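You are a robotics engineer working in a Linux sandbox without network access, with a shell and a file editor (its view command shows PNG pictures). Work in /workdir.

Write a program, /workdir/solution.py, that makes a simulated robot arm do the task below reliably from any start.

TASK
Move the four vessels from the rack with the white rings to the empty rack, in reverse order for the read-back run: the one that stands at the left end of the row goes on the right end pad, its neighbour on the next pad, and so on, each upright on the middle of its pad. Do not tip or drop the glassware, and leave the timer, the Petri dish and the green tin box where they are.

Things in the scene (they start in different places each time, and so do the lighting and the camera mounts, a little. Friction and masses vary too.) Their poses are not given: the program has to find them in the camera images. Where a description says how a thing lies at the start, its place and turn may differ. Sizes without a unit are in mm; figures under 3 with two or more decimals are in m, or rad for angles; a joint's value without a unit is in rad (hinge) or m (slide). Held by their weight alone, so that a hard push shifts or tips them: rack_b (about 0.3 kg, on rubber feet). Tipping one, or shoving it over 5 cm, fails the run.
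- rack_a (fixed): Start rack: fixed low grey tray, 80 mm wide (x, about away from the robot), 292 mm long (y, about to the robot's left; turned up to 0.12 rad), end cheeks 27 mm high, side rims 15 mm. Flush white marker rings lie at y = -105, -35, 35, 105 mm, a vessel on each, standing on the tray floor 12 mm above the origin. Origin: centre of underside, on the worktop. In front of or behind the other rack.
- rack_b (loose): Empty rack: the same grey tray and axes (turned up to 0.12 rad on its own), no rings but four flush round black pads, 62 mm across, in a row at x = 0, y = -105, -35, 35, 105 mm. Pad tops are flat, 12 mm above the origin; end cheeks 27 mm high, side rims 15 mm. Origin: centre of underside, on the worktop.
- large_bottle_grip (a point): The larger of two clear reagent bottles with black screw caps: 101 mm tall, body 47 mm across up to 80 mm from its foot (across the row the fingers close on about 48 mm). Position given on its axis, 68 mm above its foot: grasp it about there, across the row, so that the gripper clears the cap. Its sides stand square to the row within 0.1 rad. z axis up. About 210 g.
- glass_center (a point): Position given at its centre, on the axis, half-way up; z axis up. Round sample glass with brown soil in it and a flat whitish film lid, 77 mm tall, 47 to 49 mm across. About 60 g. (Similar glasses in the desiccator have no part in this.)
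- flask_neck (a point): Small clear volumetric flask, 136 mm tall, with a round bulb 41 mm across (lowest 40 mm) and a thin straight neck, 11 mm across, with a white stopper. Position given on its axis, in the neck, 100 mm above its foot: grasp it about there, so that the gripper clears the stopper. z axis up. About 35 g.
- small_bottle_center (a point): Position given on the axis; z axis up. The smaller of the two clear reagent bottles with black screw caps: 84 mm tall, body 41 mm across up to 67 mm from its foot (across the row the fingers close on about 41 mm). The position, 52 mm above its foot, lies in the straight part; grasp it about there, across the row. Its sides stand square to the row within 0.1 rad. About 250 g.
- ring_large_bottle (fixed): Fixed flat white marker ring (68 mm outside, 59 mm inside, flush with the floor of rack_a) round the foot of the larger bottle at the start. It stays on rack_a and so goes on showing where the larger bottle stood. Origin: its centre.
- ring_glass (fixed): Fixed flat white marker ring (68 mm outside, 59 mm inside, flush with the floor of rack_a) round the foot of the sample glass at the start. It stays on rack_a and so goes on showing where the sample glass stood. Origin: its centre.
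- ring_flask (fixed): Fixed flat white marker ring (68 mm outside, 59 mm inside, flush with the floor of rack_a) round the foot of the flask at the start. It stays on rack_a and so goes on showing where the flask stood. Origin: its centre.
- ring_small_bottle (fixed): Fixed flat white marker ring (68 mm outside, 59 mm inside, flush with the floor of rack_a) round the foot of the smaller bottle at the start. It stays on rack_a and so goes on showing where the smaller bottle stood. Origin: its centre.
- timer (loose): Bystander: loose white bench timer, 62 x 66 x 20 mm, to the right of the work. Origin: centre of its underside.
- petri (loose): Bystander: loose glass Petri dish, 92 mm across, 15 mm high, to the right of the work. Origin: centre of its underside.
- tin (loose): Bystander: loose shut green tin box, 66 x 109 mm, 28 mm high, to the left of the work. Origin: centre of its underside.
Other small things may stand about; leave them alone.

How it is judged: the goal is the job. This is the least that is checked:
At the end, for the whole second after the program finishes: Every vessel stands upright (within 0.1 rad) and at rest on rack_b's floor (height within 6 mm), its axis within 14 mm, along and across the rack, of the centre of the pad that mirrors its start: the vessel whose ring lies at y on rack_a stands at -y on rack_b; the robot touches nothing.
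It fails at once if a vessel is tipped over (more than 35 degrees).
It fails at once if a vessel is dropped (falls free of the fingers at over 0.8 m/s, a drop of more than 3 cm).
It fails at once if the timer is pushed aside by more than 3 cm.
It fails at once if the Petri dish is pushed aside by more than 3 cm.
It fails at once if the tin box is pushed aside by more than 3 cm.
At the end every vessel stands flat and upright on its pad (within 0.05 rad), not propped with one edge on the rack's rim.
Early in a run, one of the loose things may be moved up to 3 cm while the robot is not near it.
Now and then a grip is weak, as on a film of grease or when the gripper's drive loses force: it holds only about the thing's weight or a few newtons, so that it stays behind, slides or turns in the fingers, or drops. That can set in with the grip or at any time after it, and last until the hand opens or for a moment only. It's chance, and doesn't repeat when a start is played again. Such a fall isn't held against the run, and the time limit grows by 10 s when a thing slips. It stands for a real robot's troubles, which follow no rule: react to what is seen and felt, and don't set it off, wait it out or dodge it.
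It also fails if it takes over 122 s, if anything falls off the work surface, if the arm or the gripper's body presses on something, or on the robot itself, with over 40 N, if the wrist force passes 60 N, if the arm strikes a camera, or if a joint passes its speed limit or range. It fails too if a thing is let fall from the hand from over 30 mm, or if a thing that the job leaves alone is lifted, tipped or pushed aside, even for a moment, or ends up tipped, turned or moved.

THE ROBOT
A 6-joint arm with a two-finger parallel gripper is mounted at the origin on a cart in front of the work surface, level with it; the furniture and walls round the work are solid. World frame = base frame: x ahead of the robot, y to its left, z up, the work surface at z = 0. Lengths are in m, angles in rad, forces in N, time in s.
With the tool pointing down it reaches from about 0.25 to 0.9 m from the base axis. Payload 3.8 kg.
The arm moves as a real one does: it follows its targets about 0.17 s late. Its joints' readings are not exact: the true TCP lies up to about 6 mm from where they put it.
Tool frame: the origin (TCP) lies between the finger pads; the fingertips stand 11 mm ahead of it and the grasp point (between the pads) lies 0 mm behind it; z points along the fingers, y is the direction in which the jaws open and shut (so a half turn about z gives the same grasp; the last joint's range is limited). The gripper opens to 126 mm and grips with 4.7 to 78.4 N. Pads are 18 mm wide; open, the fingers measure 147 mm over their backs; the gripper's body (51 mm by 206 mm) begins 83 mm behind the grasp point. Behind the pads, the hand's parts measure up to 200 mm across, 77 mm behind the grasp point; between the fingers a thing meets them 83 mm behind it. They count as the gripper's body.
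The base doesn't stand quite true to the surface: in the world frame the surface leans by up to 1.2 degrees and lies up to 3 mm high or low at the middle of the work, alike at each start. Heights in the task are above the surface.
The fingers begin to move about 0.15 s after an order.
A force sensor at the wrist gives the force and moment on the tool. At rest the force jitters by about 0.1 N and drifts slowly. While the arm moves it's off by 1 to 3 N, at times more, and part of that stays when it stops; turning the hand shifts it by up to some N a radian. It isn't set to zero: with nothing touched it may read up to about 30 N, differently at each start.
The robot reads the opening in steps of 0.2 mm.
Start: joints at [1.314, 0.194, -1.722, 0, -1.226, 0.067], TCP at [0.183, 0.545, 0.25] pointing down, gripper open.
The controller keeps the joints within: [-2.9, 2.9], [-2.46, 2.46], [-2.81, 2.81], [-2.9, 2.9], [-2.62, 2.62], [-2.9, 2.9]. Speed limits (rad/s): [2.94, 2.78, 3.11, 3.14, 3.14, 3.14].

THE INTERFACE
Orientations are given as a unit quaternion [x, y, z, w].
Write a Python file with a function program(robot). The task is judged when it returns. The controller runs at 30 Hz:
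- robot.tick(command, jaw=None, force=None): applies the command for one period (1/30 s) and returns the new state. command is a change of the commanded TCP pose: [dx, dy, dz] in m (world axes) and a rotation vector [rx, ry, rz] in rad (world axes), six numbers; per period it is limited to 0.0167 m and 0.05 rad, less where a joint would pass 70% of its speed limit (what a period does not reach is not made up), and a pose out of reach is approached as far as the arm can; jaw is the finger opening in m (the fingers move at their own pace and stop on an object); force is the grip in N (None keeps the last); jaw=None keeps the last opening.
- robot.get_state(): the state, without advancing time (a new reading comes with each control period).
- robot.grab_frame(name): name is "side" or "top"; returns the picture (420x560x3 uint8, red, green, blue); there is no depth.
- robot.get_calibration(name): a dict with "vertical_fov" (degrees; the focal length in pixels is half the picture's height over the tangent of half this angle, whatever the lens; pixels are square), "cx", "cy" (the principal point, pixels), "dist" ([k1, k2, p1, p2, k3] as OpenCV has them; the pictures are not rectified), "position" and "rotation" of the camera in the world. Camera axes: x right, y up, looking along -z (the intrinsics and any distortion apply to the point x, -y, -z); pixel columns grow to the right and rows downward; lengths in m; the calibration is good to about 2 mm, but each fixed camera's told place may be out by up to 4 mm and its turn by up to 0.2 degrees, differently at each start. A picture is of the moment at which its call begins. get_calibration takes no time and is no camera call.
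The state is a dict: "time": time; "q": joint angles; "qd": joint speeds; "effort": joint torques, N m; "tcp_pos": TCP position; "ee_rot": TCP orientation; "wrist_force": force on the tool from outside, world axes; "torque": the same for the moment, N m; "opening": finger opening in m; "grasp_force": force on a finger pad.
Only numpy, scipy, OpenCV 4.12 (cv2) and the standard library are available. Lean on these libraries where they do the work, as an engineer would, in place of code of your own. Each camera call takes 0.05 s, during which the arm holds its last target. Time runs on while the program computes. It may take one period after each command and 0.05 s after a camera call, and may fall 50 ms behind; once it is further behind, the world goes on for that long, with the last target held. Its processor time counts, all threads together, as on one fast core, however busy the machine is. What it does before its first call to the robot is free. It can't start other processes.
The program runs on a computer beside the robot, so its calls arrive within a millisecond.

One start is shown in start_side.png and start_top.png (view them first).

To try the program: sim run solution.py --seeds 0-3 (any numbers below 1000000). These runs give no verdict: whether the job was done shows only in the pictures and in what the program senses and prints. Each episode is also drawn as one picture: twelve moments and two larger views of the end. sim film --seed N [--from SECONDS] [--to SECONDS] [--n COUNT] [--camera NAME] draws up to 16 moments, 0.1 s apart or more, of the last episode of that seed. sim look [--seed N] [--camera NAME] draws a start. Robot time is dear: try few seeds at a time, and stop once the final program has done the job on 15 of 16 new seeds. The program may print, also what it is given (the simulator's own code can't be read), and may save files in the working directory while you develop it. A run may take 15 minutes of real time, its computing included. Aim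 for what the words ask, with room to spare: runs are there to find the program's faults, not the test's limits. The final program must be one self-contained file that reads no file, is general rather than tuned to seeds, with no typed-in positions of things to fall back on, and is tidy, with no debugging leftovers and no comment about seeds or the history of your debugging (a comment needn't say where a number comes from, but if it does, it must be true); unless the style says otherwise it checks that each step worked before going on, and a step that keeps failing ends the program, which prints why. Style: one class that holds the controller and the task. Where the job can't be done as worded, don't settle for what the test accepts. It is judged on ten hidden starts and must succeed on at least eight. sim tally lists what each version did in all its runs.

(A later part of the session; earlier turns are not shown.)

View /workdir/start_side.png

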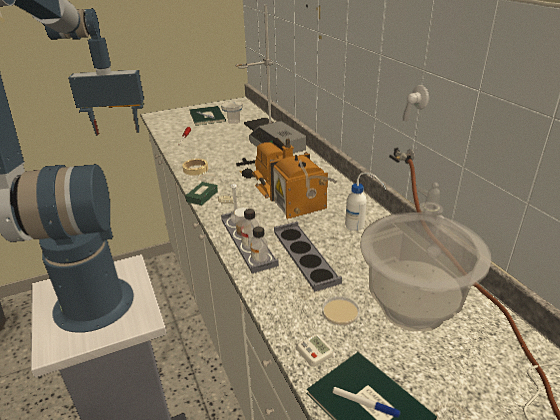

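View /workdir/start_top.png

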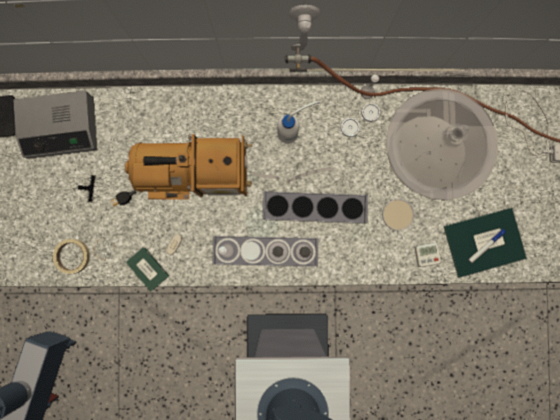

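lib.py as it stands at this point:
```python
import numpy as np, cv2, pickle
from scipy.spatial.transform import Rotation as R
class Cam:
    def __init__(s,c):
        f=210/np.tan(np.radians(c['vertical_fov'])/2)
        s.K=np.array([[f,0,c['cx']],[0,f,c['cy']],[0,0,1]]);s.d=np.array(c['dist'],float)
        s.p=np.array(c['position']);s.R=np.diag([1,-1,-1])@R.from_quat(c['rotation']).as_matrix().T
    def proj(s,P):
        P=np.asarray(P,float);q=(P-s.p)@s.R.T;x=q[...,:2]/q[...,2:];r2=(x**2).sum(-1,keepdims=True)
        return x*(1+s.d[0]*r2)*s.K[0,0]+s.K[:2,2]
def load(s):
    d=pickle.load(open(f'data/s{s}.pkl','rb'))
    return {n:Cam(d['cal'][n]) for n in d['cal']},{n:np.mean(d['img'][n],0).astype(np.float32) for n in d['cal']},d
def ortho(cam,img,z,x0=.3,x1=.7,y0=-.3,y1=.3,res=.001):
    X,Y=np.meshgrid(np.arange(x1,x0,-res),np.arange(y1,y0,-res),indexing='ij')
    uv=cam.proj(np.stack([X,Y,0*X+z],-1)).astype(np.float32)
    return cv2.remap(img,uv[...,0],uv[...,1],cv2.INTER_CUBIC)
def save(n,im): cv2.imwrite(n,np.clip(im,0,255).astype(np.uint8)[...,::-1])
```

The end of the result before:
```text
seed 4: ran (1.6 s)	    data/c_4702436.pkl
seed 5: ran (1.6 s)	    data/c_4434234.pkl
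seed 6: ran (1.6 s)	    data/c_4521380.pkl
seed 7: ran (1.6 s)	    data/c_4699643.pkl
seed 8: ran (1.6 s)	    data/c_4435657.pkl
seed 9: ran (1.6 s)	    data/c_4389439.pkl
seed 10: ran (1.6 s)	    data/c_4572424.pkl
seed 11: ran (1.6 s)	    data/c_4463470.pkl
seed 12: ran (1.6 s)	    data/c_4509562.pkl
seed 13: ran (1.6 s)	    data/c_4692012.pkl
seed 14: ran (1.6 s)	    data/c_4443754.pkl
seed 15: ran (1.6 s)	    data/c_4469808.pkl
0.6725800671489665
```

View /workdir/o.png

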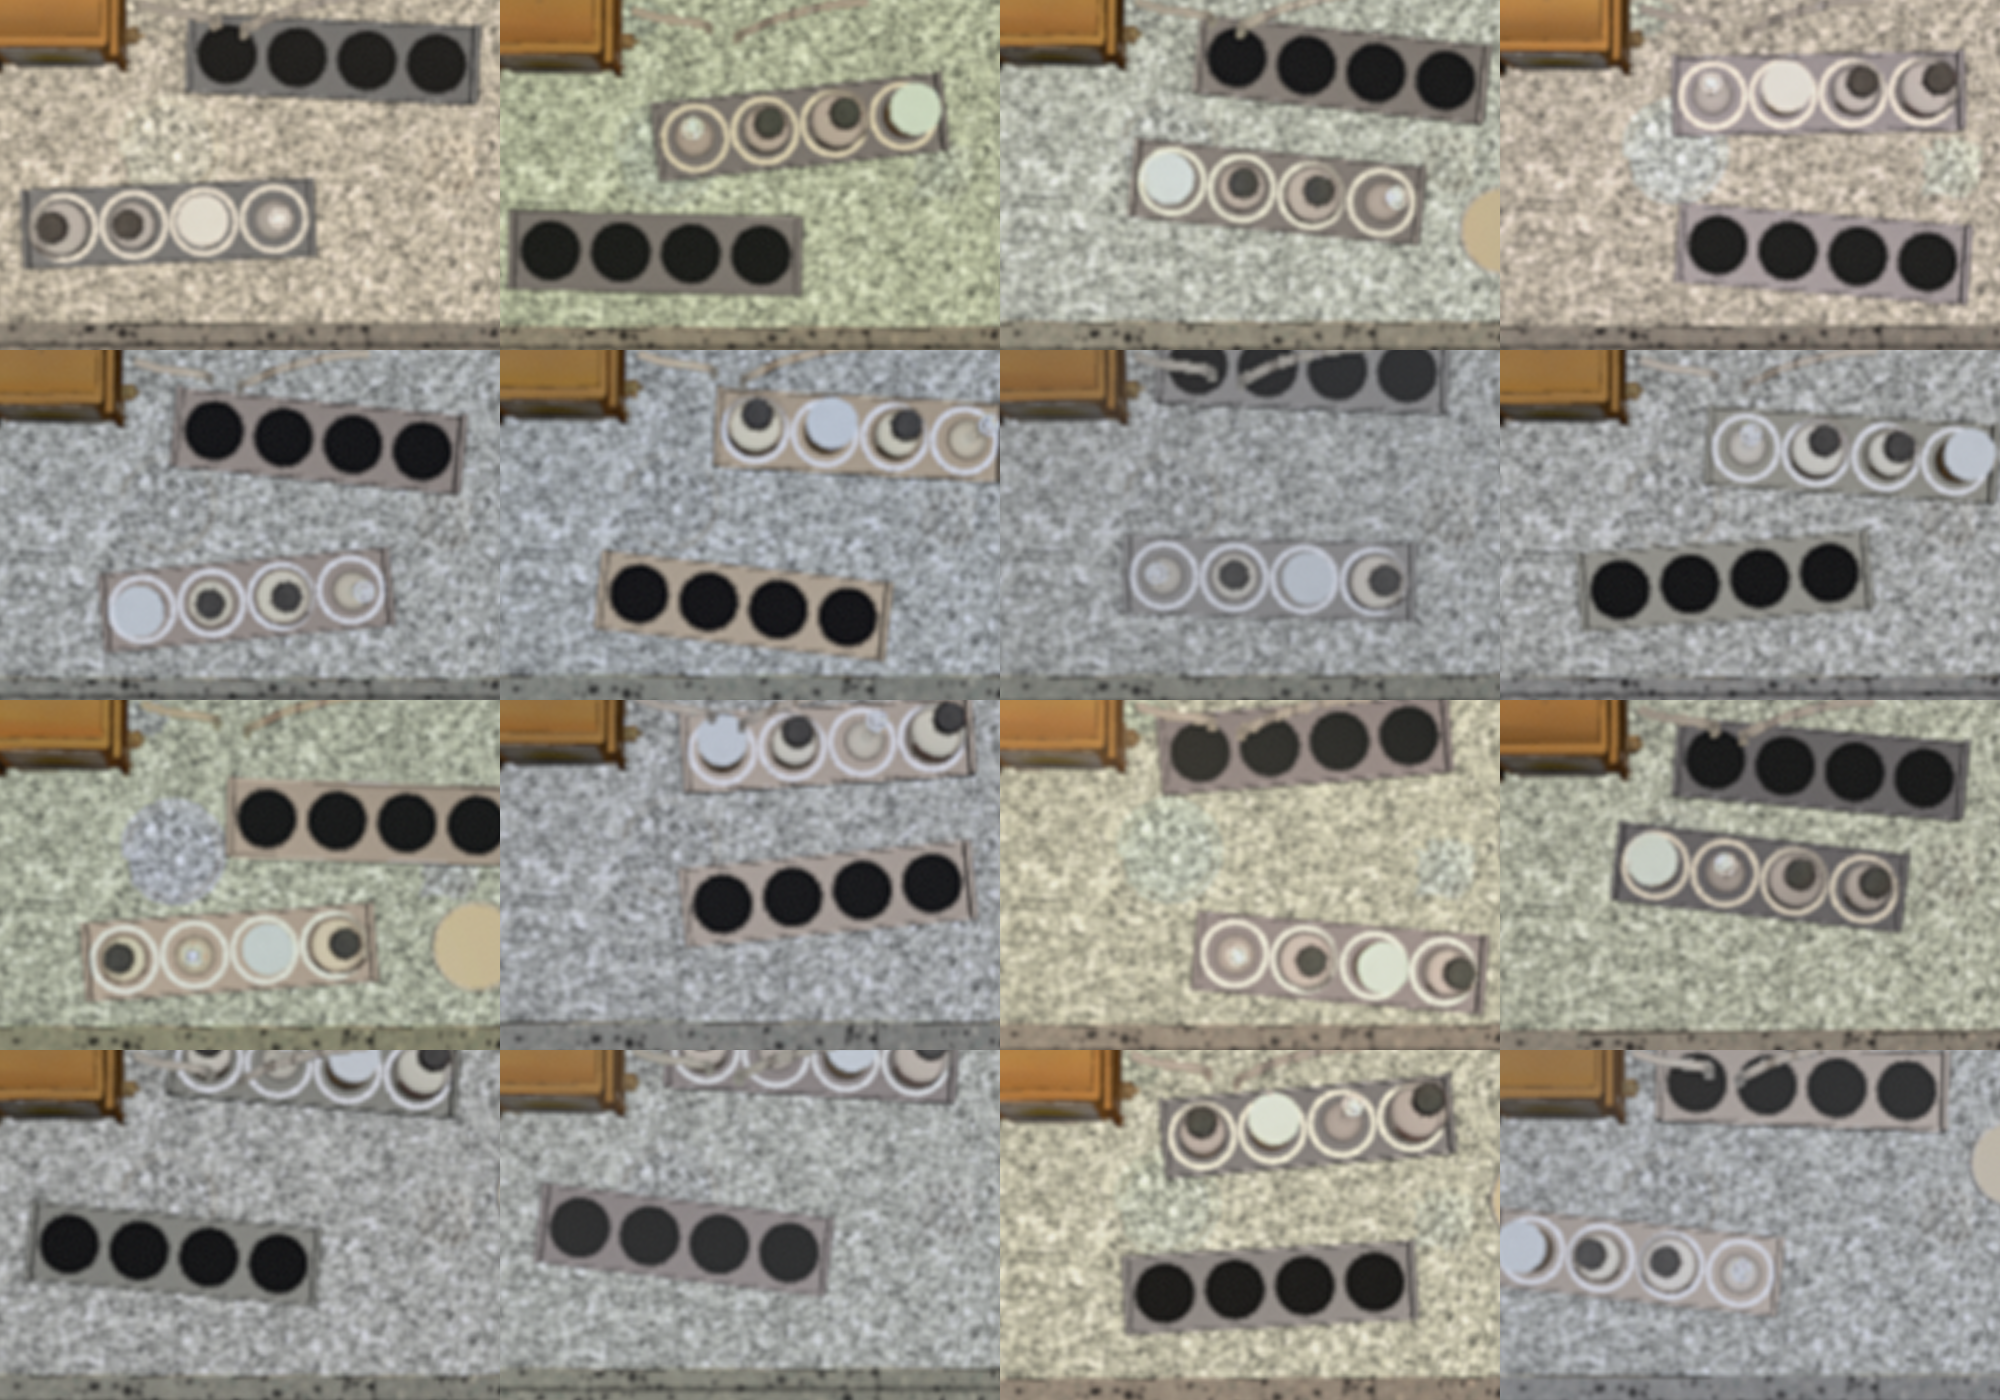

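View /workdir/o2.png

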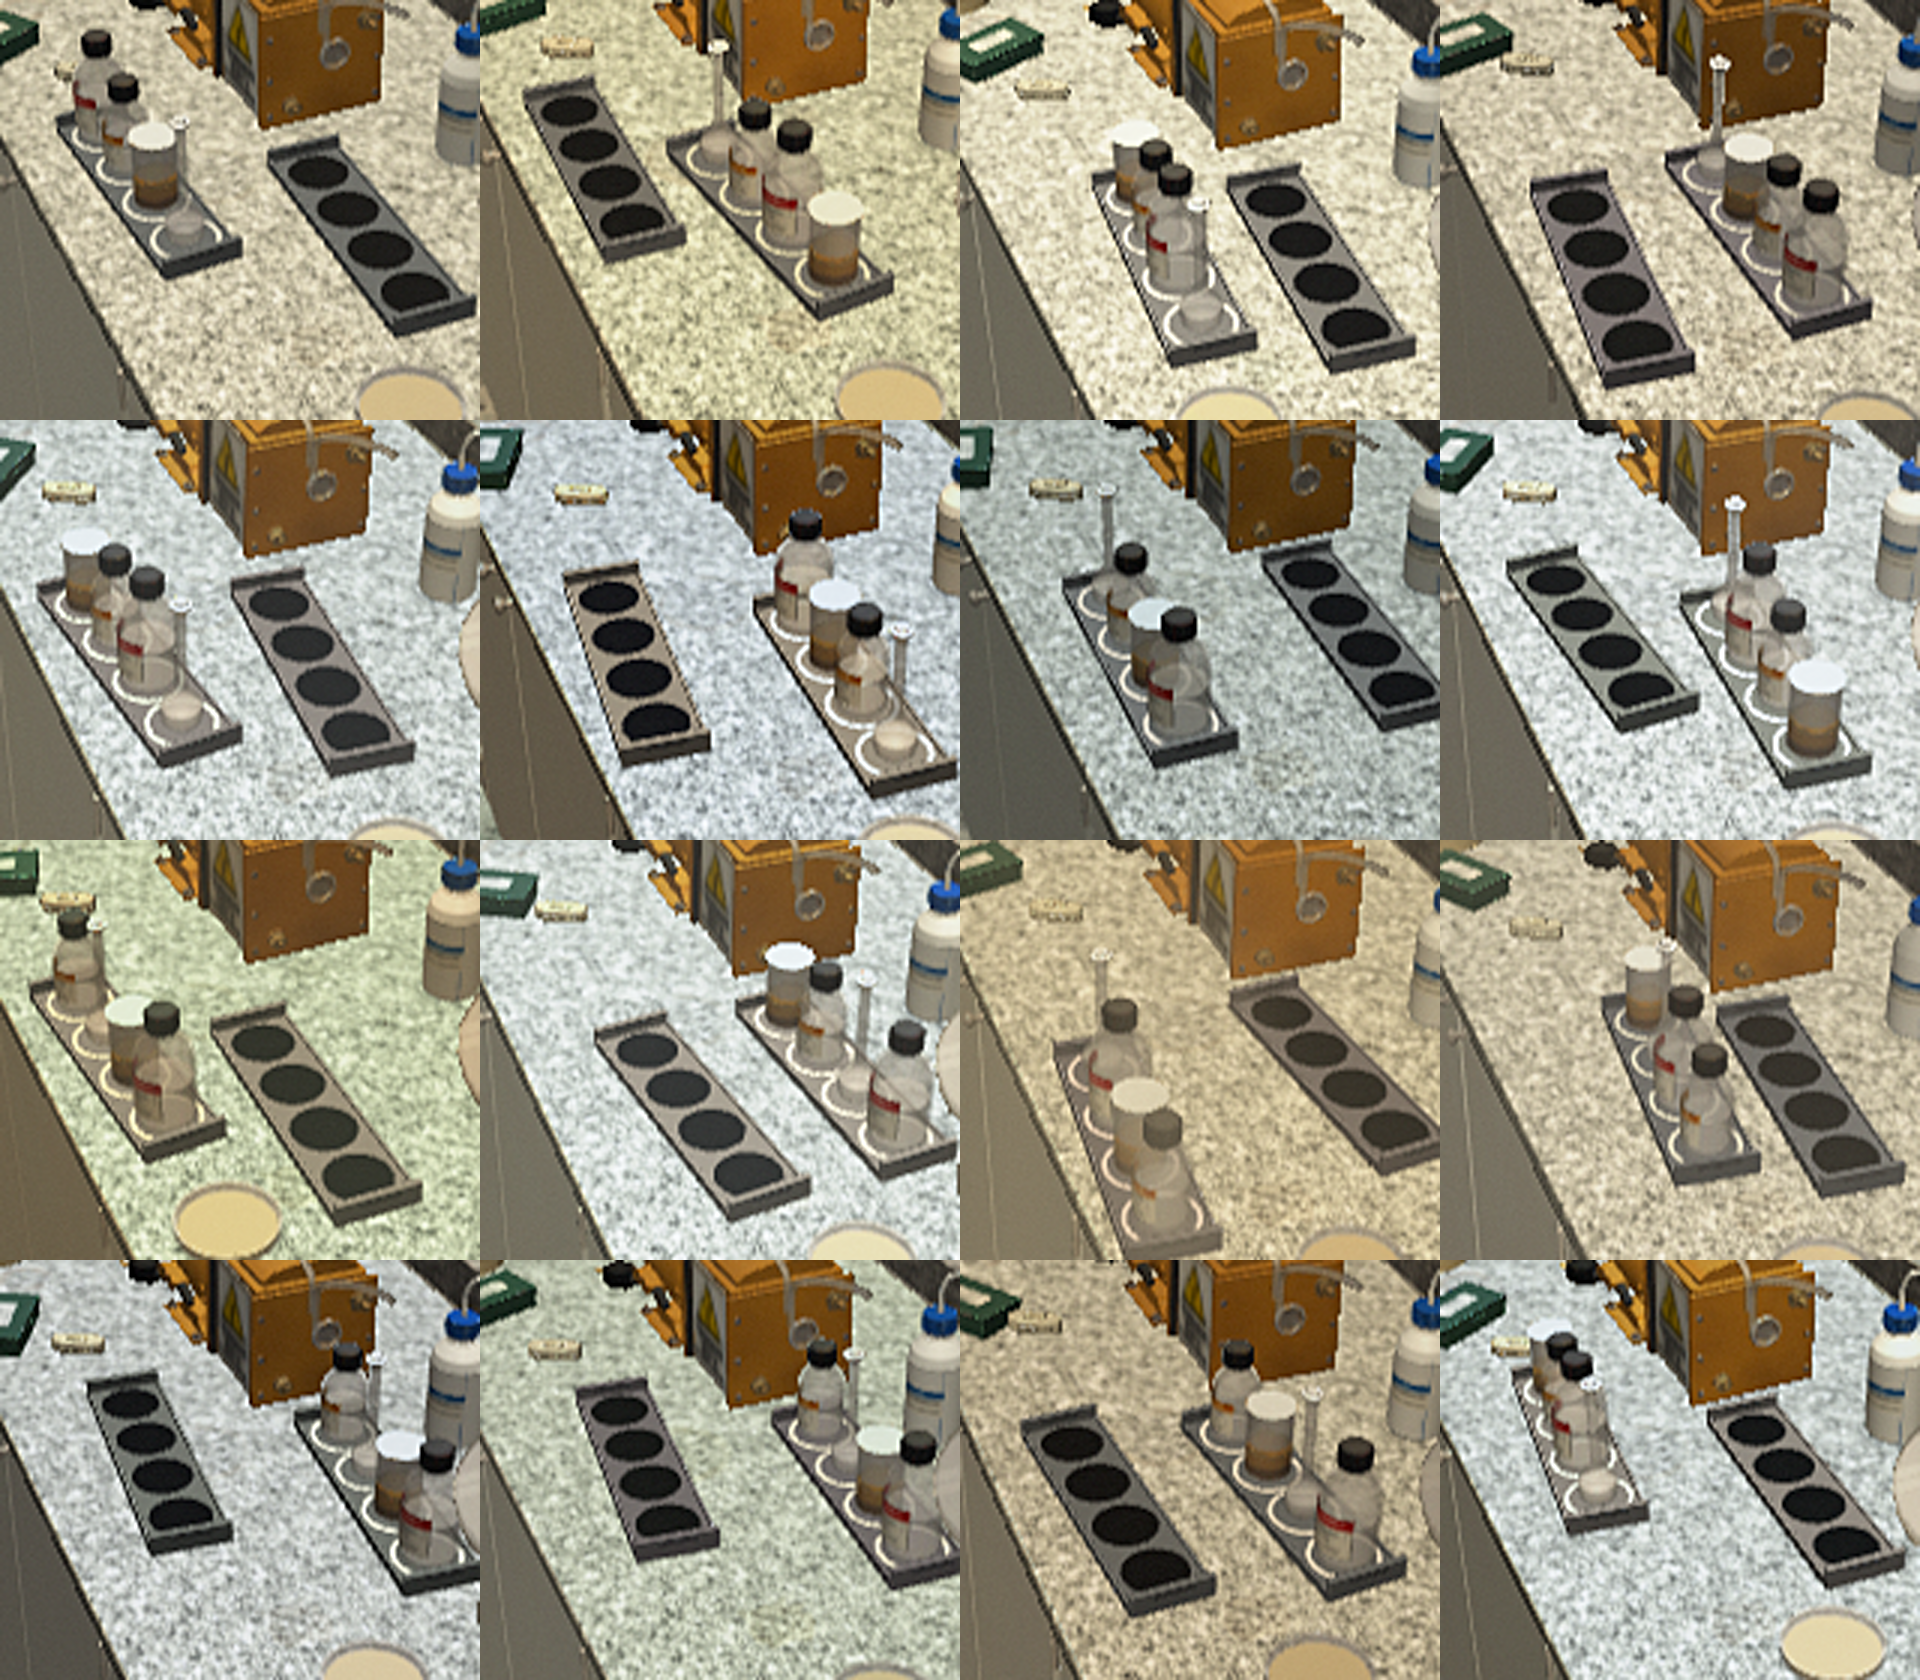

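```bash
cd /workdir; python3 - <<'E'
from lib import *
t=[];u=[]
for s in (12,6,15):
    c,i,d=load(s);t.append(cv2.resize(i['top'][60:300,200:480],None,fx=3,fy=3,interpolation=cv2.INTER_CUBIC))
    u.append(cv2.resize(i['side'][130:310,220:430],None,fx=4,fy=4,interpolation=cv2.INTER_CUBIC))
save('o.png',np.vstack([np.hstack([a,b]) for a,b in zip(t,u)]))
E
```

View /workdir/o.png

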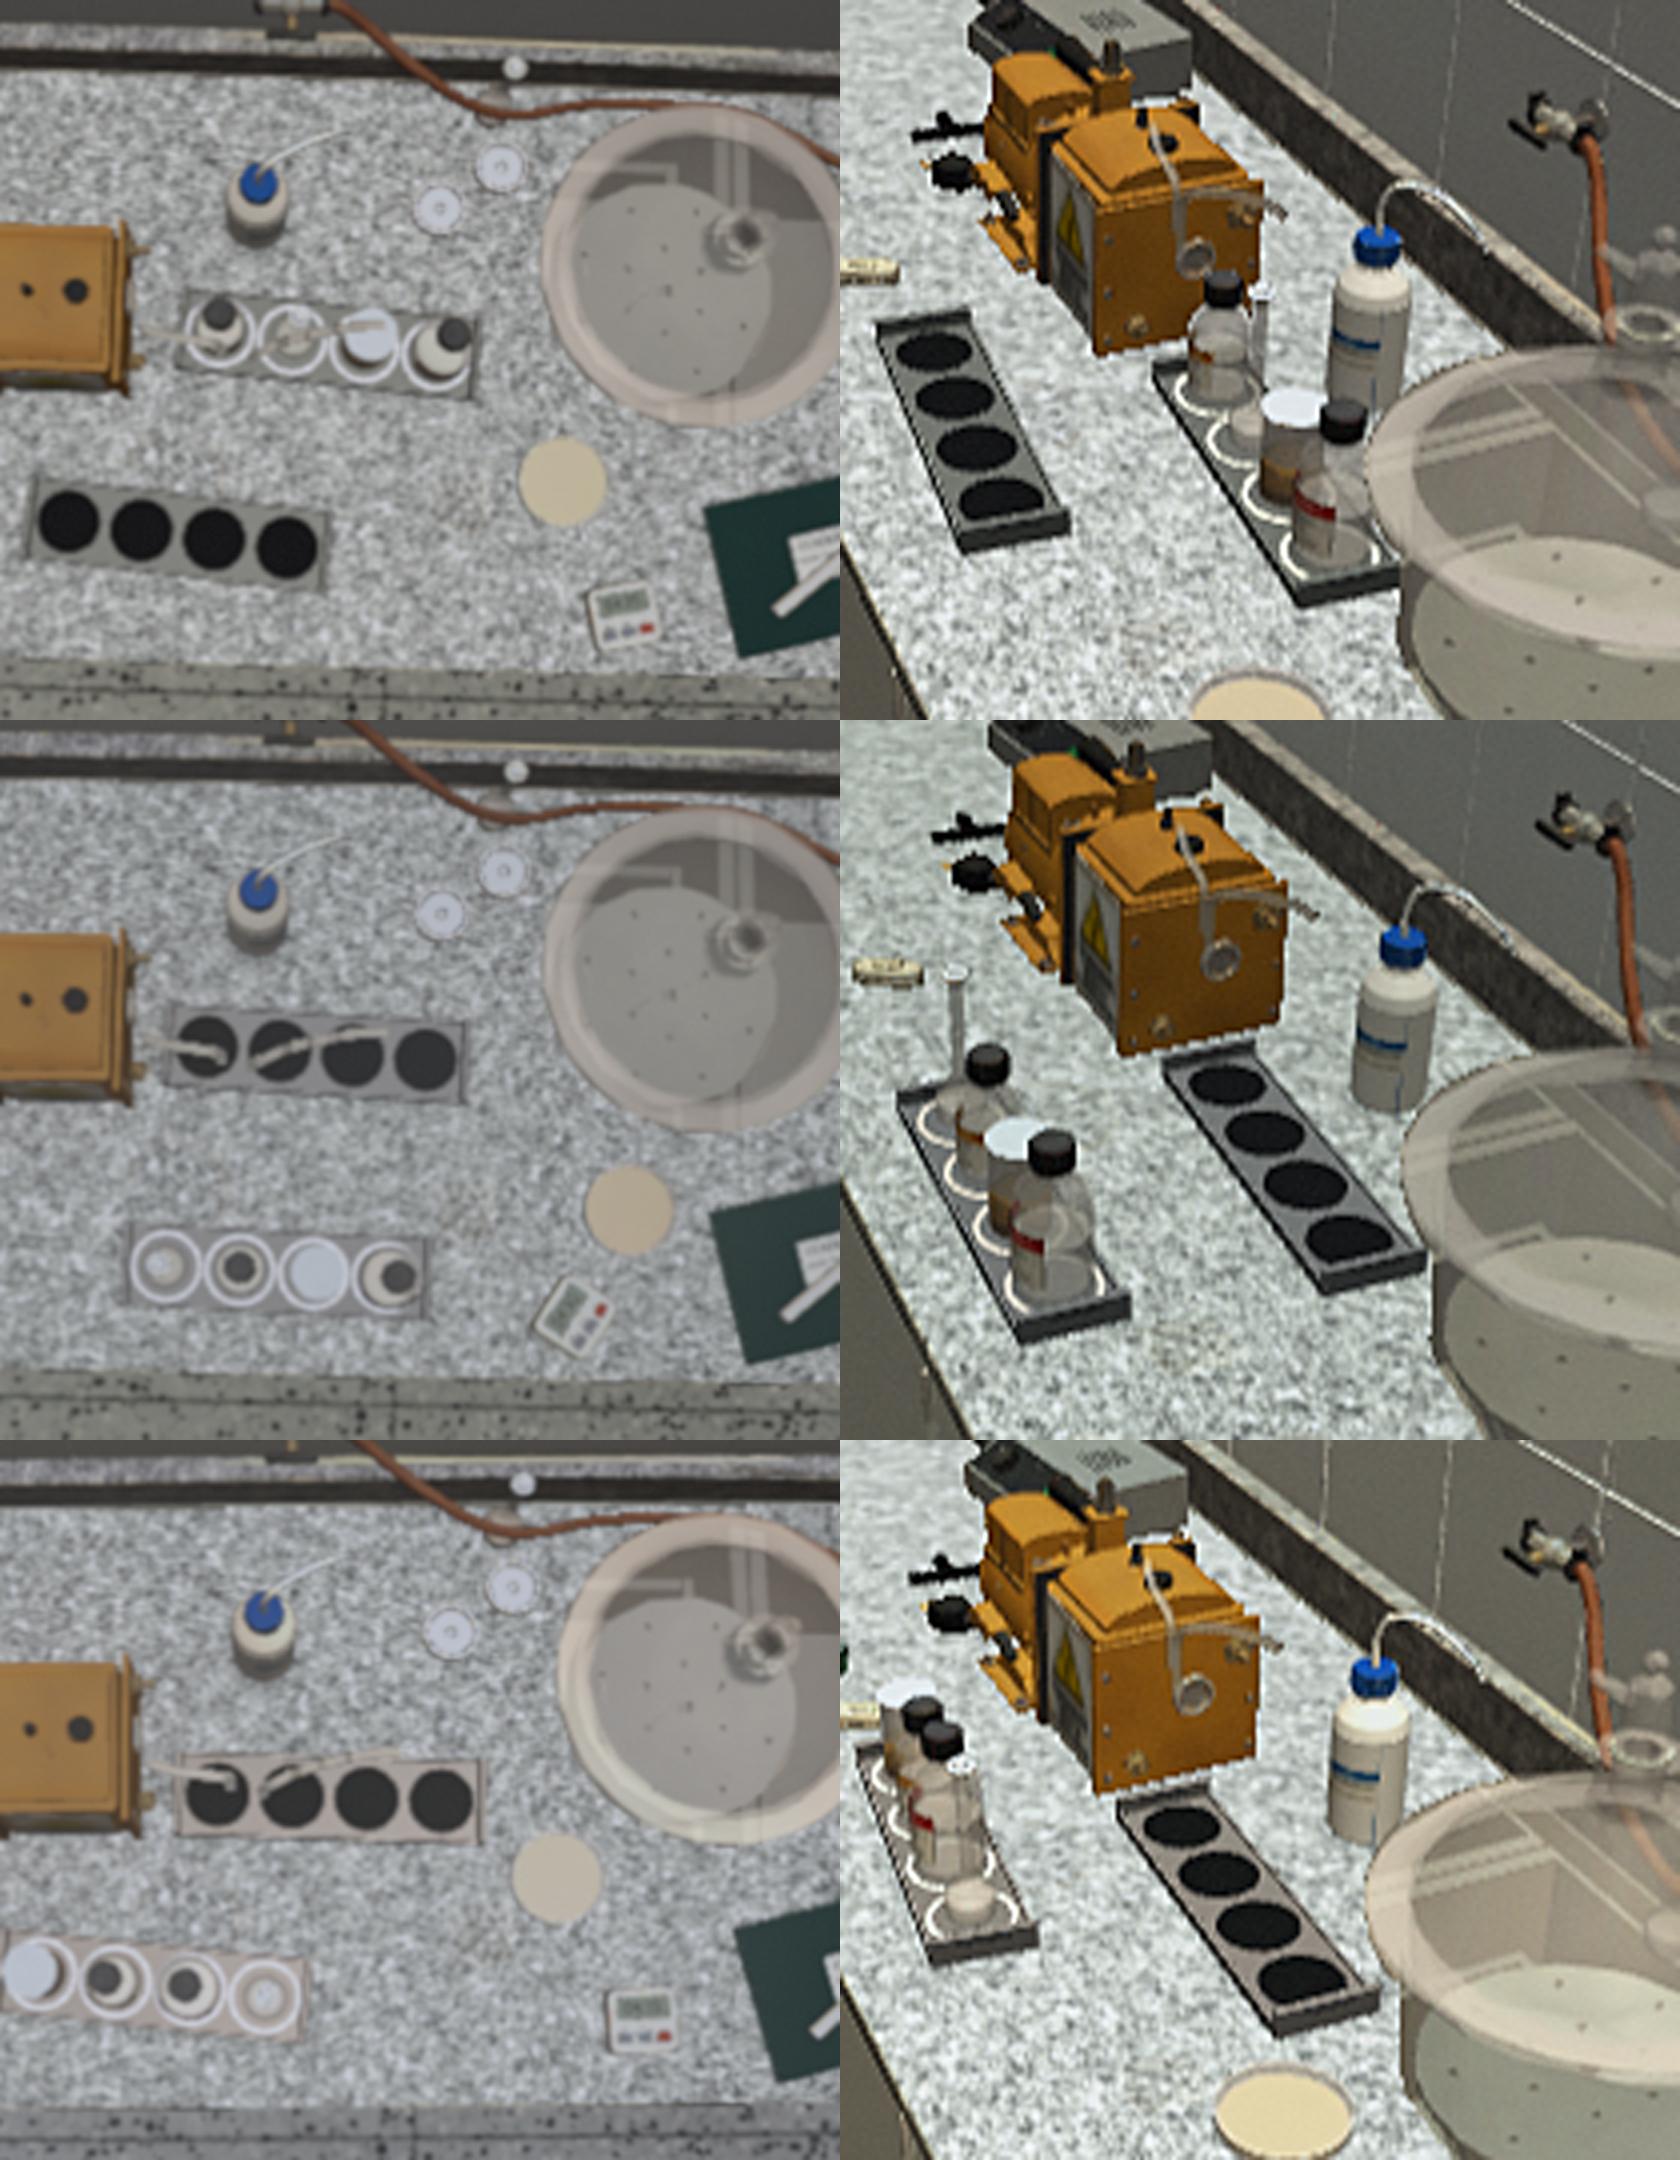

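```bash
cd /workdir; cat >> lib.py <<'E'
def ray(c,uv):
    x=cv2.undistortPoints(np.array([[uv]],float),c.K,c.d)[0,0];d=c.R.T@np.r_[x,1];return d/np.linalg.norm(d)
def tri(c,ut,us):
    A=np.zeros((3,3));b=np.zeros(3)
    for n,u in(('top',ut),('side',us)):
        d=ray(c[n],u);M=np.eye(3)-np.outer(d,d);A+=M;b+=M@c[n].p
    P=np.linalg.solve(A,b);return P.round(3),np.round(c['top'].proj(P)-ut,1)
E
python3 - <<'E'
from lib import *
c,i,d=load(6)
T=lambda x,y:(200+(x+.5)/3-.5,60+(y-720+.5)/3-.5)
S=lambda x,y:(220+(x-840+.5)/4-.5,130+(y-720+.5)/4-.5)
print('tube end',tri(c,T(385,1033),S(1320,915)))
print('tube a',tri(c,T(255,1063),S(1210,900)))
print('tube b',tri(c,T(222,1057),S(1210,935)))
print('tube c',tri(c,T(160,1043),S(1180,825)))
print('wash cap',tri(c,T(258,885),S(1403,935)))
print('pump top corner',tri(c,T(125,1100),S(1120,905)))
print('pump top corner',tri(c,T(125,930),S(1285,882)))
print('pump knob',tri(c,T(75,998),S(1188,840)))
im=cv2.imread('start_top.png')[...,::-1];im2=cv2.imread('start_side.png')[...,::-1]
save('o.png',np.hstack([cv2.resize(im[60:300,200:480],None,fx=3,fy=3,interpolation=cv2.INTER_CUBIC),cv2.resize(im2[130:310,220:430],None,fx=4,fy=4,interpolation=cv2.INTER_CUBIC)]))
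E
sim look --seed 6 --camera foo
```

View /workdir/o.png

```text
tube end (array([ 0.648, -0.101,  0.246]), array([ 0.8, -1.7]))
tube a (array([0.624, 0.004, 0.212]), array([ 0.2, -0.6]))
tube b (array([0.637, 0.032, 0.168]), array([ 0.5, -1.2]))
tube c (array([0.636, 0.081, 0.235]), array([ 0.3, -0.7]))
wash cap (array([0.789, 0.006, 0.147]), array([ 0.1, -0.2]))
pump top corner (array([0.6  , 0.114, 0.161]), array([ 0.6, -1.6]))
pump top corner (array([0.748, 0.121, 0.147]), array([ 0.3, -0.7]))
pump knob (array([0.681, 0.158, 0.18 ]), array([ 0.2, -0.5]))
refused: cameras: side, top
```

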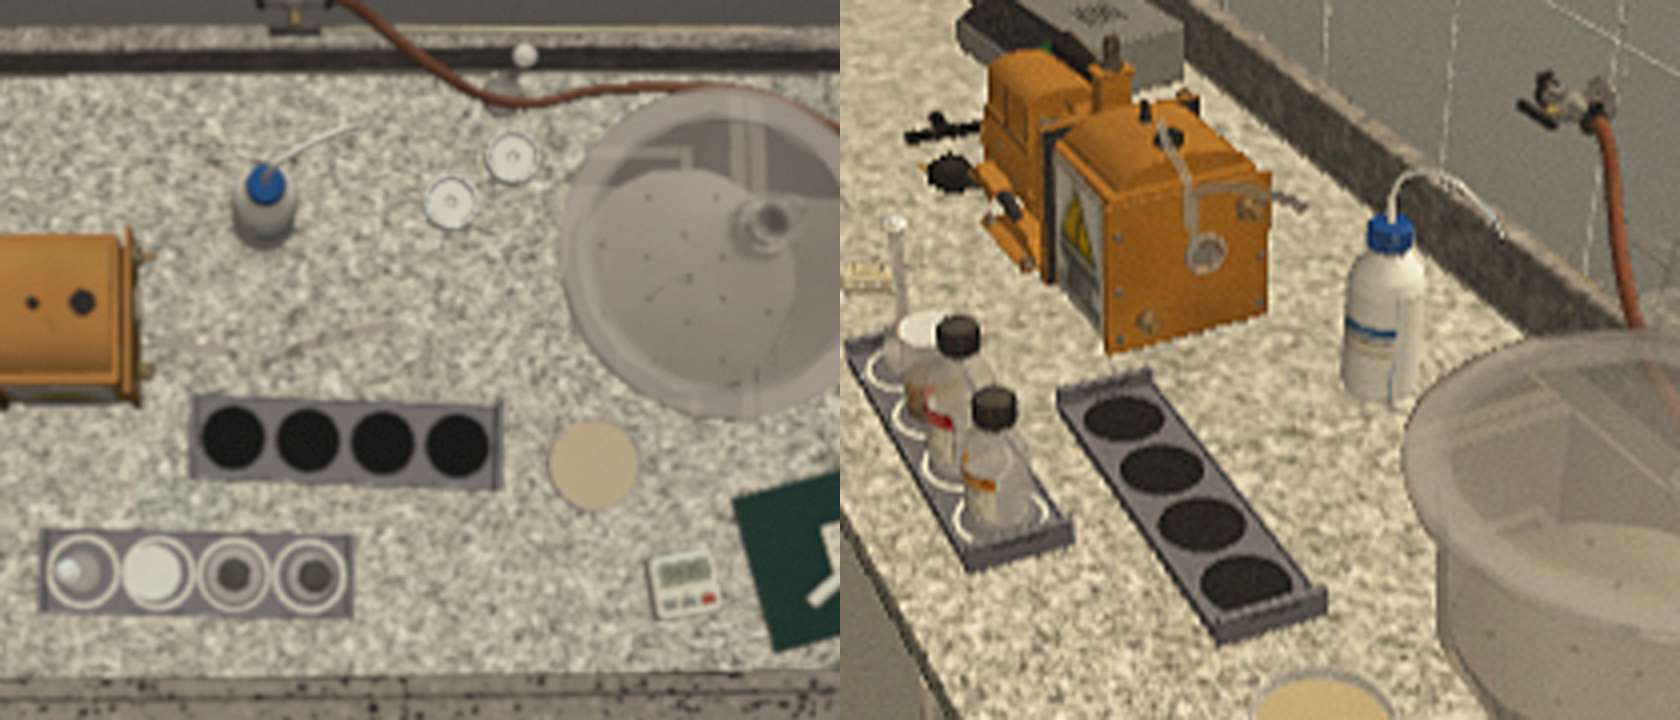

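```bash
cd /workdir; cat > ex1.py <<'E'
import numpy as np, pickle
from scipy.spatial.transform import Rotation as R
def program(robot):
    log=[];shots=[]
    s=robot.get_state(); S={'p':s['tcp_pos'].copy(),'r':R.from_quat(s['ee_rot'])}
    def tick(c,**k):
        s=robot.tick(c,**k);log.append((S['p'].copy(),s));return s
    def down(y): return R.from_euler('z',y+np.pi/2)*R.from_euler('x',np.pi)
    def move(p,r,T,jaw=None):
        p0,r0=S['p'],S['r'];n=int(T*30);rv=(r*r0.inv()).as_rotvec();a0=0
        for k in range(1,n+1):
            u=k/n;a=u**3*(10-15*u+6*u*u)
            S['p']=p0+(np.array(p)-p0)*a
            tick(np.r_[(np.array(p)-p0)*(a-a0),rv*(a-a0)],jaw=jaw);a0=a
        S['r']=r
    def wait(T,**k):
        for _ in range(int(T*30)):tick(np.zeros(6),**k)
    def shot(tag):
        s=robot.get_state();print(tag,round(s['time'],2),s['tcp_pos'].round(4),S['p'].round(4),s['q'].round(2),s['opening'],s['wrist_force'].round(2))
        shots.append((tag,s,{n:robot.grab_frame(n) for n in('side','top')}))
    shot('start')
    move([.42,.3,.3],down(0),1.6);move([.5,-.03,.2],down(0),1.8);wait(.5);shot('open')
    wait(1.5,jaw=0.0,force=20);shot('closed')
    move([.5,-.03,.2],down(np.pi/2),2.2);wait(.5);shot('closed90')
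    wait(1.5,jaw=0.126);shot('open90')
    move([.5,-.03,.2],R.from_euler('y',-.8)*down(np.pi/2),1.6);wait(.5);shot('tilt')
    wait(1.5,jaw=0.0);shot('tiltclosed')
    move([.5,-.03,.2],down(0),2.4)
    move([.64,-.03,.19],down(0),2);wait(.5);shot('tube')
    pickle.dump((log,shots,{n:robot.get_calibration(n) for n in('side','top')}),open('data/ex1.pkl','wb'))
E
sim run ex1.py --seeds 0
python3 - <<'E'
from lib import *
log,shots,cal=pickle.load(open('data/ex1.pkl','rb'))
c={n:Cam(cal[n]) for n in cal}
rows=[]
for n in ('side','top'):
  r=[]
  for tag,s,im in shots[1:]:
    u=c[n].proj(s['tcp_pos']);x,y=np.round(u).astype(int)
    a=cv2.resize(im[n][y-70:y+50,x-60:x+60],None,fx=4,fy=4,interpolation=cv2.INTER_CUBIC)
    cv2.drawMarker(a,(int((u[0]-x+60.5)*4),int((u[1]-y+70.5)*4)),(0,255,0),0,8);r.append(a)
  r.append(a*0);rows+=[np.hstack(r[:4]),np.hstack(r[4:])]
save('o.png',np.vstack(rows))
E
python3 -c "import matplotlib;print(matplotlib.__version__)"
```

View /workdir/o.png

```text
seed 0: ran (20.2 s)
  peaks (forces smoothed over 0.04 s; joint_speed as a share of its limit): {'wrist_N': 1.16, 'joint_speed': 0.66}
  printed:
    start 0.0 [0.1827 0.5444 0.2484] [0.1827 0.5444 0.2484] [ 1.31  0.19 -1.72  0.   -1.23  0.07] 0.126144 [  8.12  15.95 -26.73]
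    open 4.0 [ 0.5001 -0.0286  0.2012] [ 0.5  -0.03  0.2 ] [ 0.02  0.08 -1.95  0.   -1.11 -1.55] 0.126144 [  6.72  16.21 -26.85]
    closed 5.6 [ 0.5002 -0.0294  0.2011] [ 0.5  -0.03  0.2 ] [ 0.02  0.08 -1.95  0.   -1.11 -1.55] 0.000384 [  6.89  15.97 -26.83]
    closed90 8.4 [0.4964 0.0122 0.1991] [ 0.5  -0.03  0.2 ] [ 0.15  0.07 -1.98 -0.08 -1.09 -2.9 ] 0.000384 [  3.99  12.11 -26.55]
    open90 10.0 [0.4964 0.0123 0.1991] [ 0.5  -0.03  0.2 ] [ 0.15  0.07 -1.98 -0.08 -1.09 -2.9 ] 0.125952 [  4.05  12.17 -26.62]
    tilt 12.2 [0.4962 0.0133 0.1999] [ 0.5  -0.03  0.2 ] [ 0.12 -0.36 -2.67 -1.38 -0.15 -1.63] 0.125952 [  5.42  12.07 -28.89]
    tiltclosed 13.8 [0.496  0.0122 0.1986] [ 0.5  -0.03  0.2 ] [ 0.12 -0.36 -2.67 -1.38 -0.15 -1.63] 0.000384 [  5.21  12.24 -29.03]
    tube 18.8 [0.6363 0.0126 0.1892] [ 0.64 -0.03  0.19] [ 0.08  0.41 -1.57 -0.   -1.23 -1.43] 0.000384 [  7.1   16.05 -26.8 ]
seed 0 drawn, picture: /workdir/pics/film_17_0.png
1 run
Traceback (most recent call last):
  File "<string>", line 1, in <module>
    import matplotlib;print(matplotlib.__version__)
    ^^^^^^^^^^^^^^^^^
ModuleNotFoundError: No module named 'matplotlib'
```

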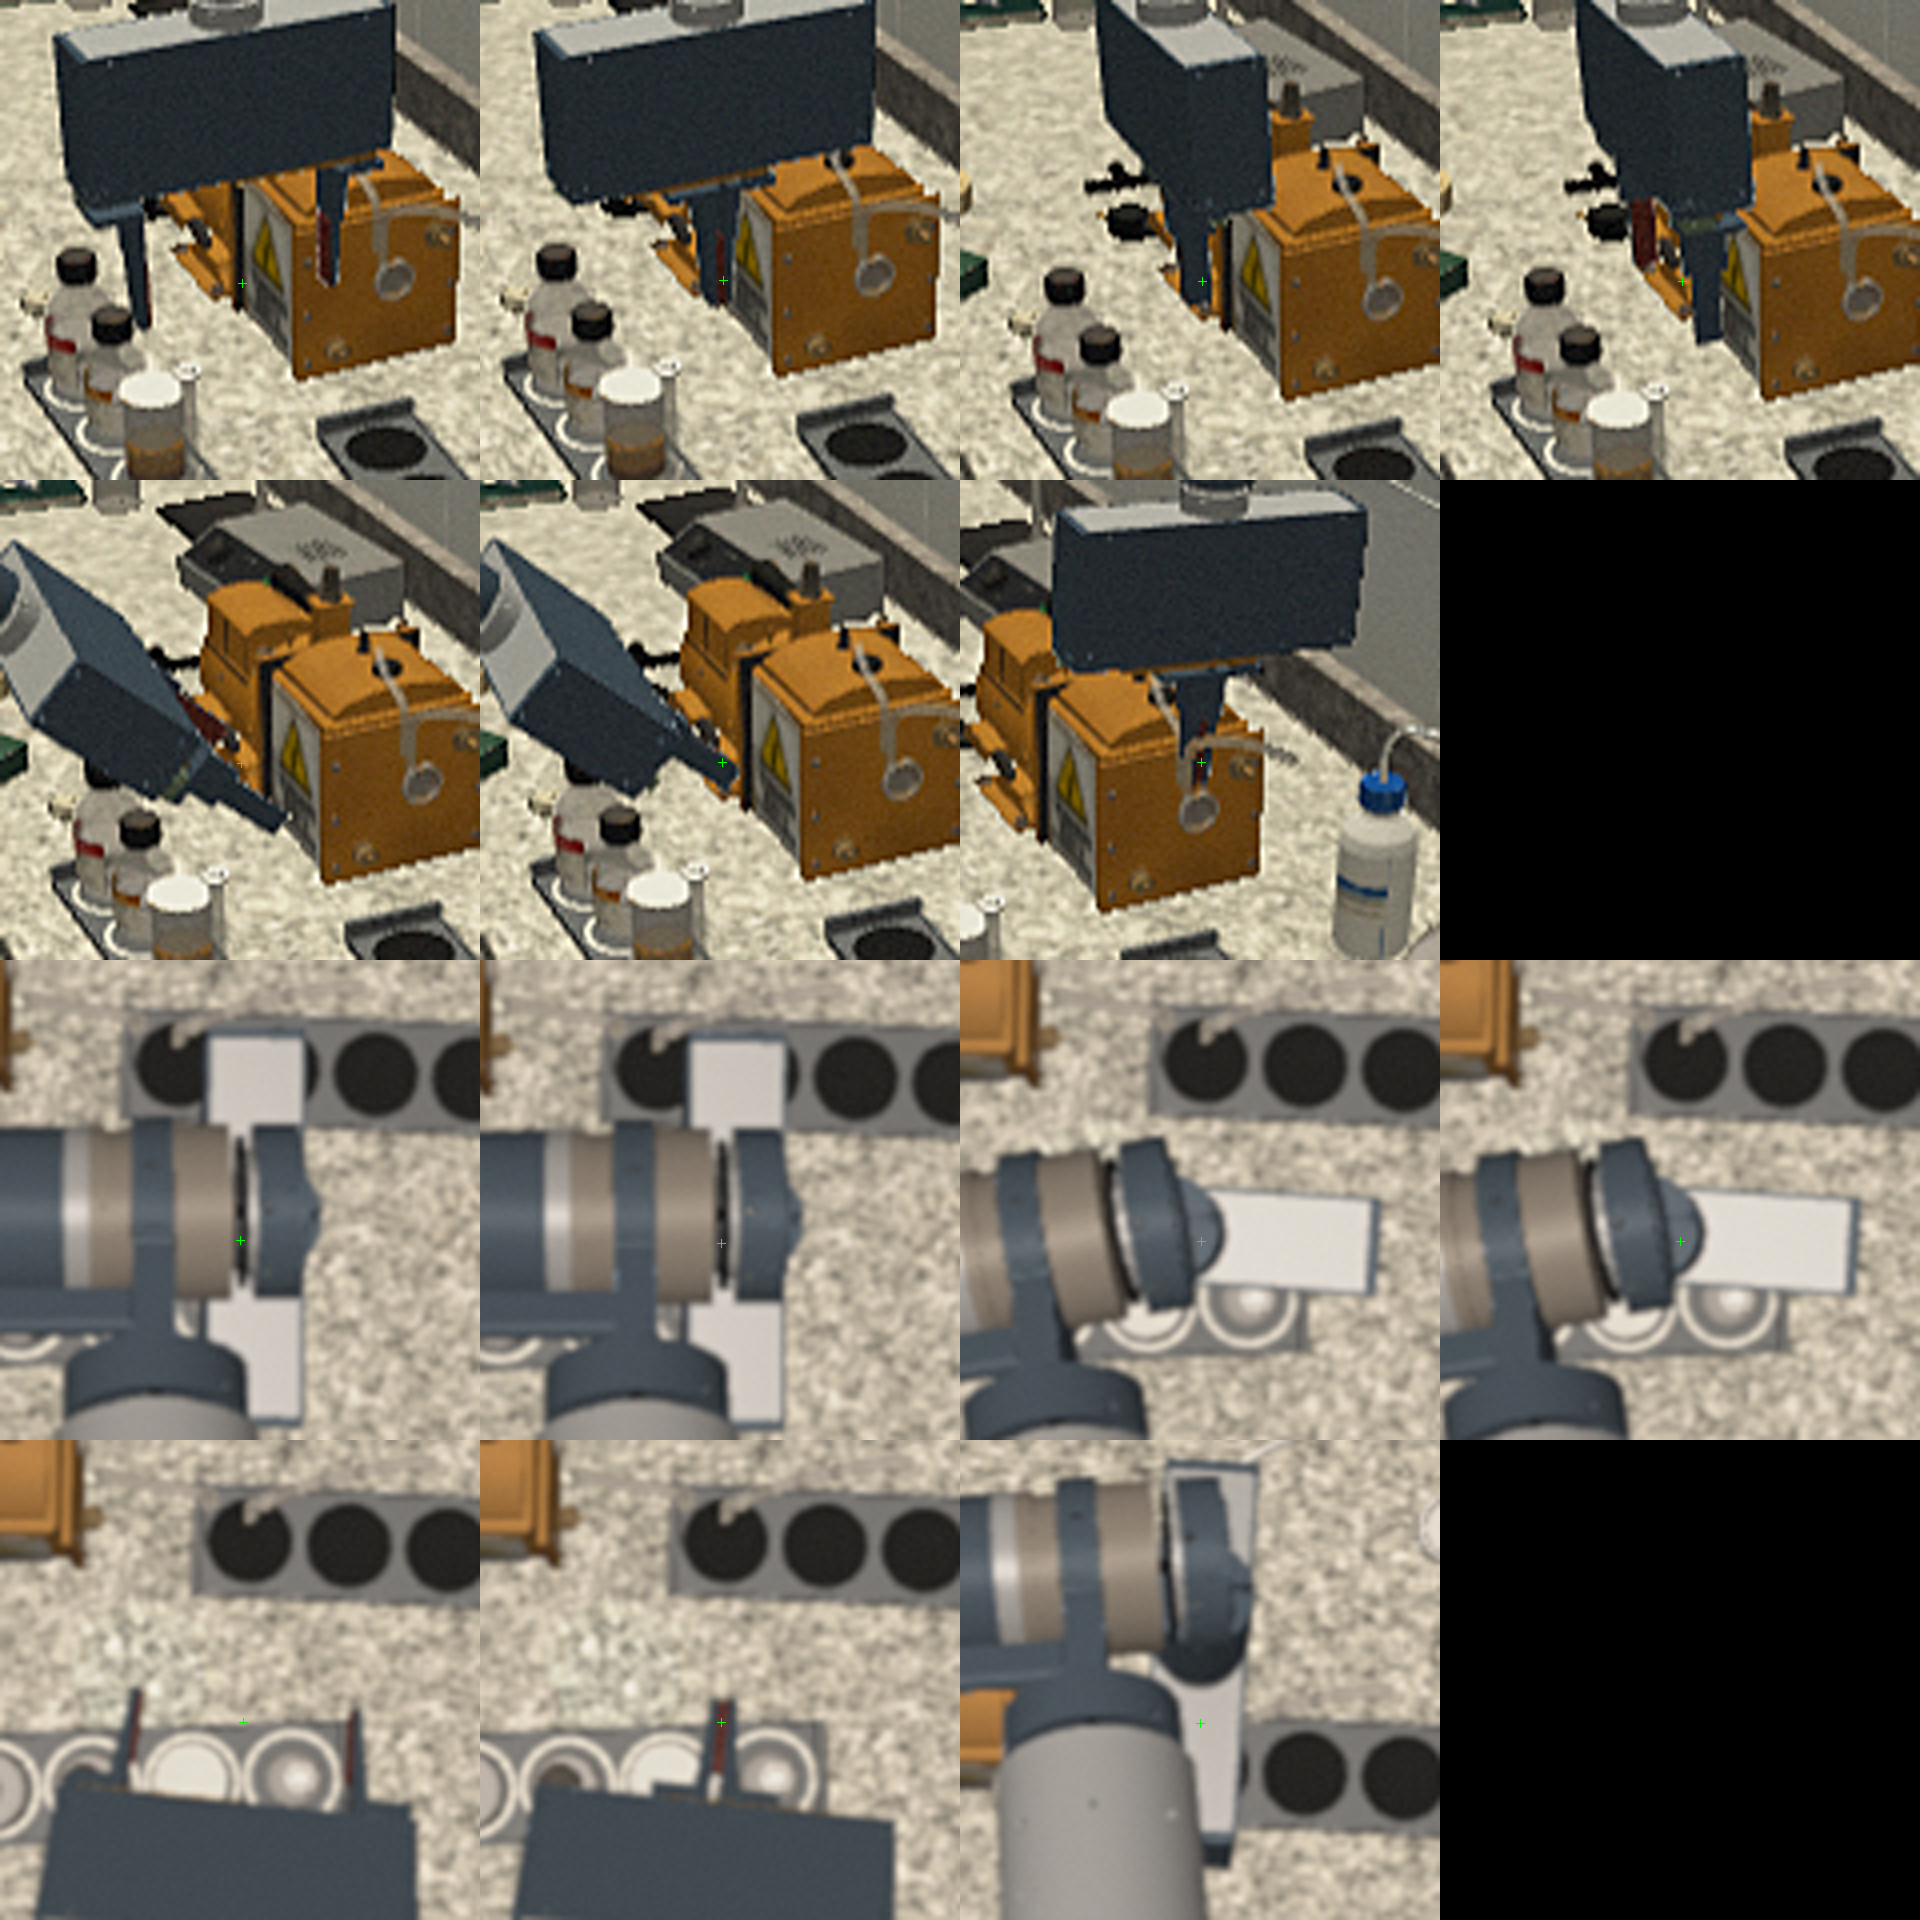

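```bash
cd /workdir; cat >> lib.py <<'E'
def plot(name,t,series,w=1800,h=170,marks=()):
    im=np.full((h*len(series),w,3),255,np.uint8);t=np.array(t);X=lambda t_:(60+(t_-t[0])/(t[-1]-t[0])*(w-70))
    for k,(lab,y) in enumerate(series):
        y=np.array(y,float).reshape(len(t),-1);lo,hi=np.nanmin(y),np.nanmax(y)+1e-9
        for s in range(int(t[0])+1,int(t[-1])+1):
            cv2.line(im,(int(X(s)),k*h),(int(X(s)),k*h+h),(225,225,225));
            if k==0: cv2.putText(im,str(s),(int(X(s)),10),0,.35,(0,0,0))
        for j in range(y.shape[1]):
            cv2.polylines(im,[np.c_[X(t),k*h+h-5-(y[:,j]-lo)/(hi-lo)*(h-20)].astype(np.int32)],False,[(220,0,0),(0,150,0),(0,0,220)][j%3])
        cv2.putText(im,'%s %.4g'%(lab,hi),(0,k*h+22),0,.45,(0,0,0));cv2.putText(im,'%.4g'%lo,(0,k*h+h-4),0,.45,(0,0,0));cv2.line(im,(0,k*h),(w,k*h),(0,0,0))
    save(name,im)
E
python3 - <<'E'
from lib import *
log,shots,cal=pickle.load(open('data/ex1.pkl','rb'))
g=lambda k:np.array([s[k] for _,s in log])
plot('o.png',g('time'),[('F',g('wrist_force')-g('wrist_force')[0]),('Fz',g('wrist_force')[:,2]),('M',g('torque')-g('torque')[0]),('p',g('tcp_pos')),('op',g('opening')),('gf',g('grasp_force'))])
E
```

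View /workdir/o.png

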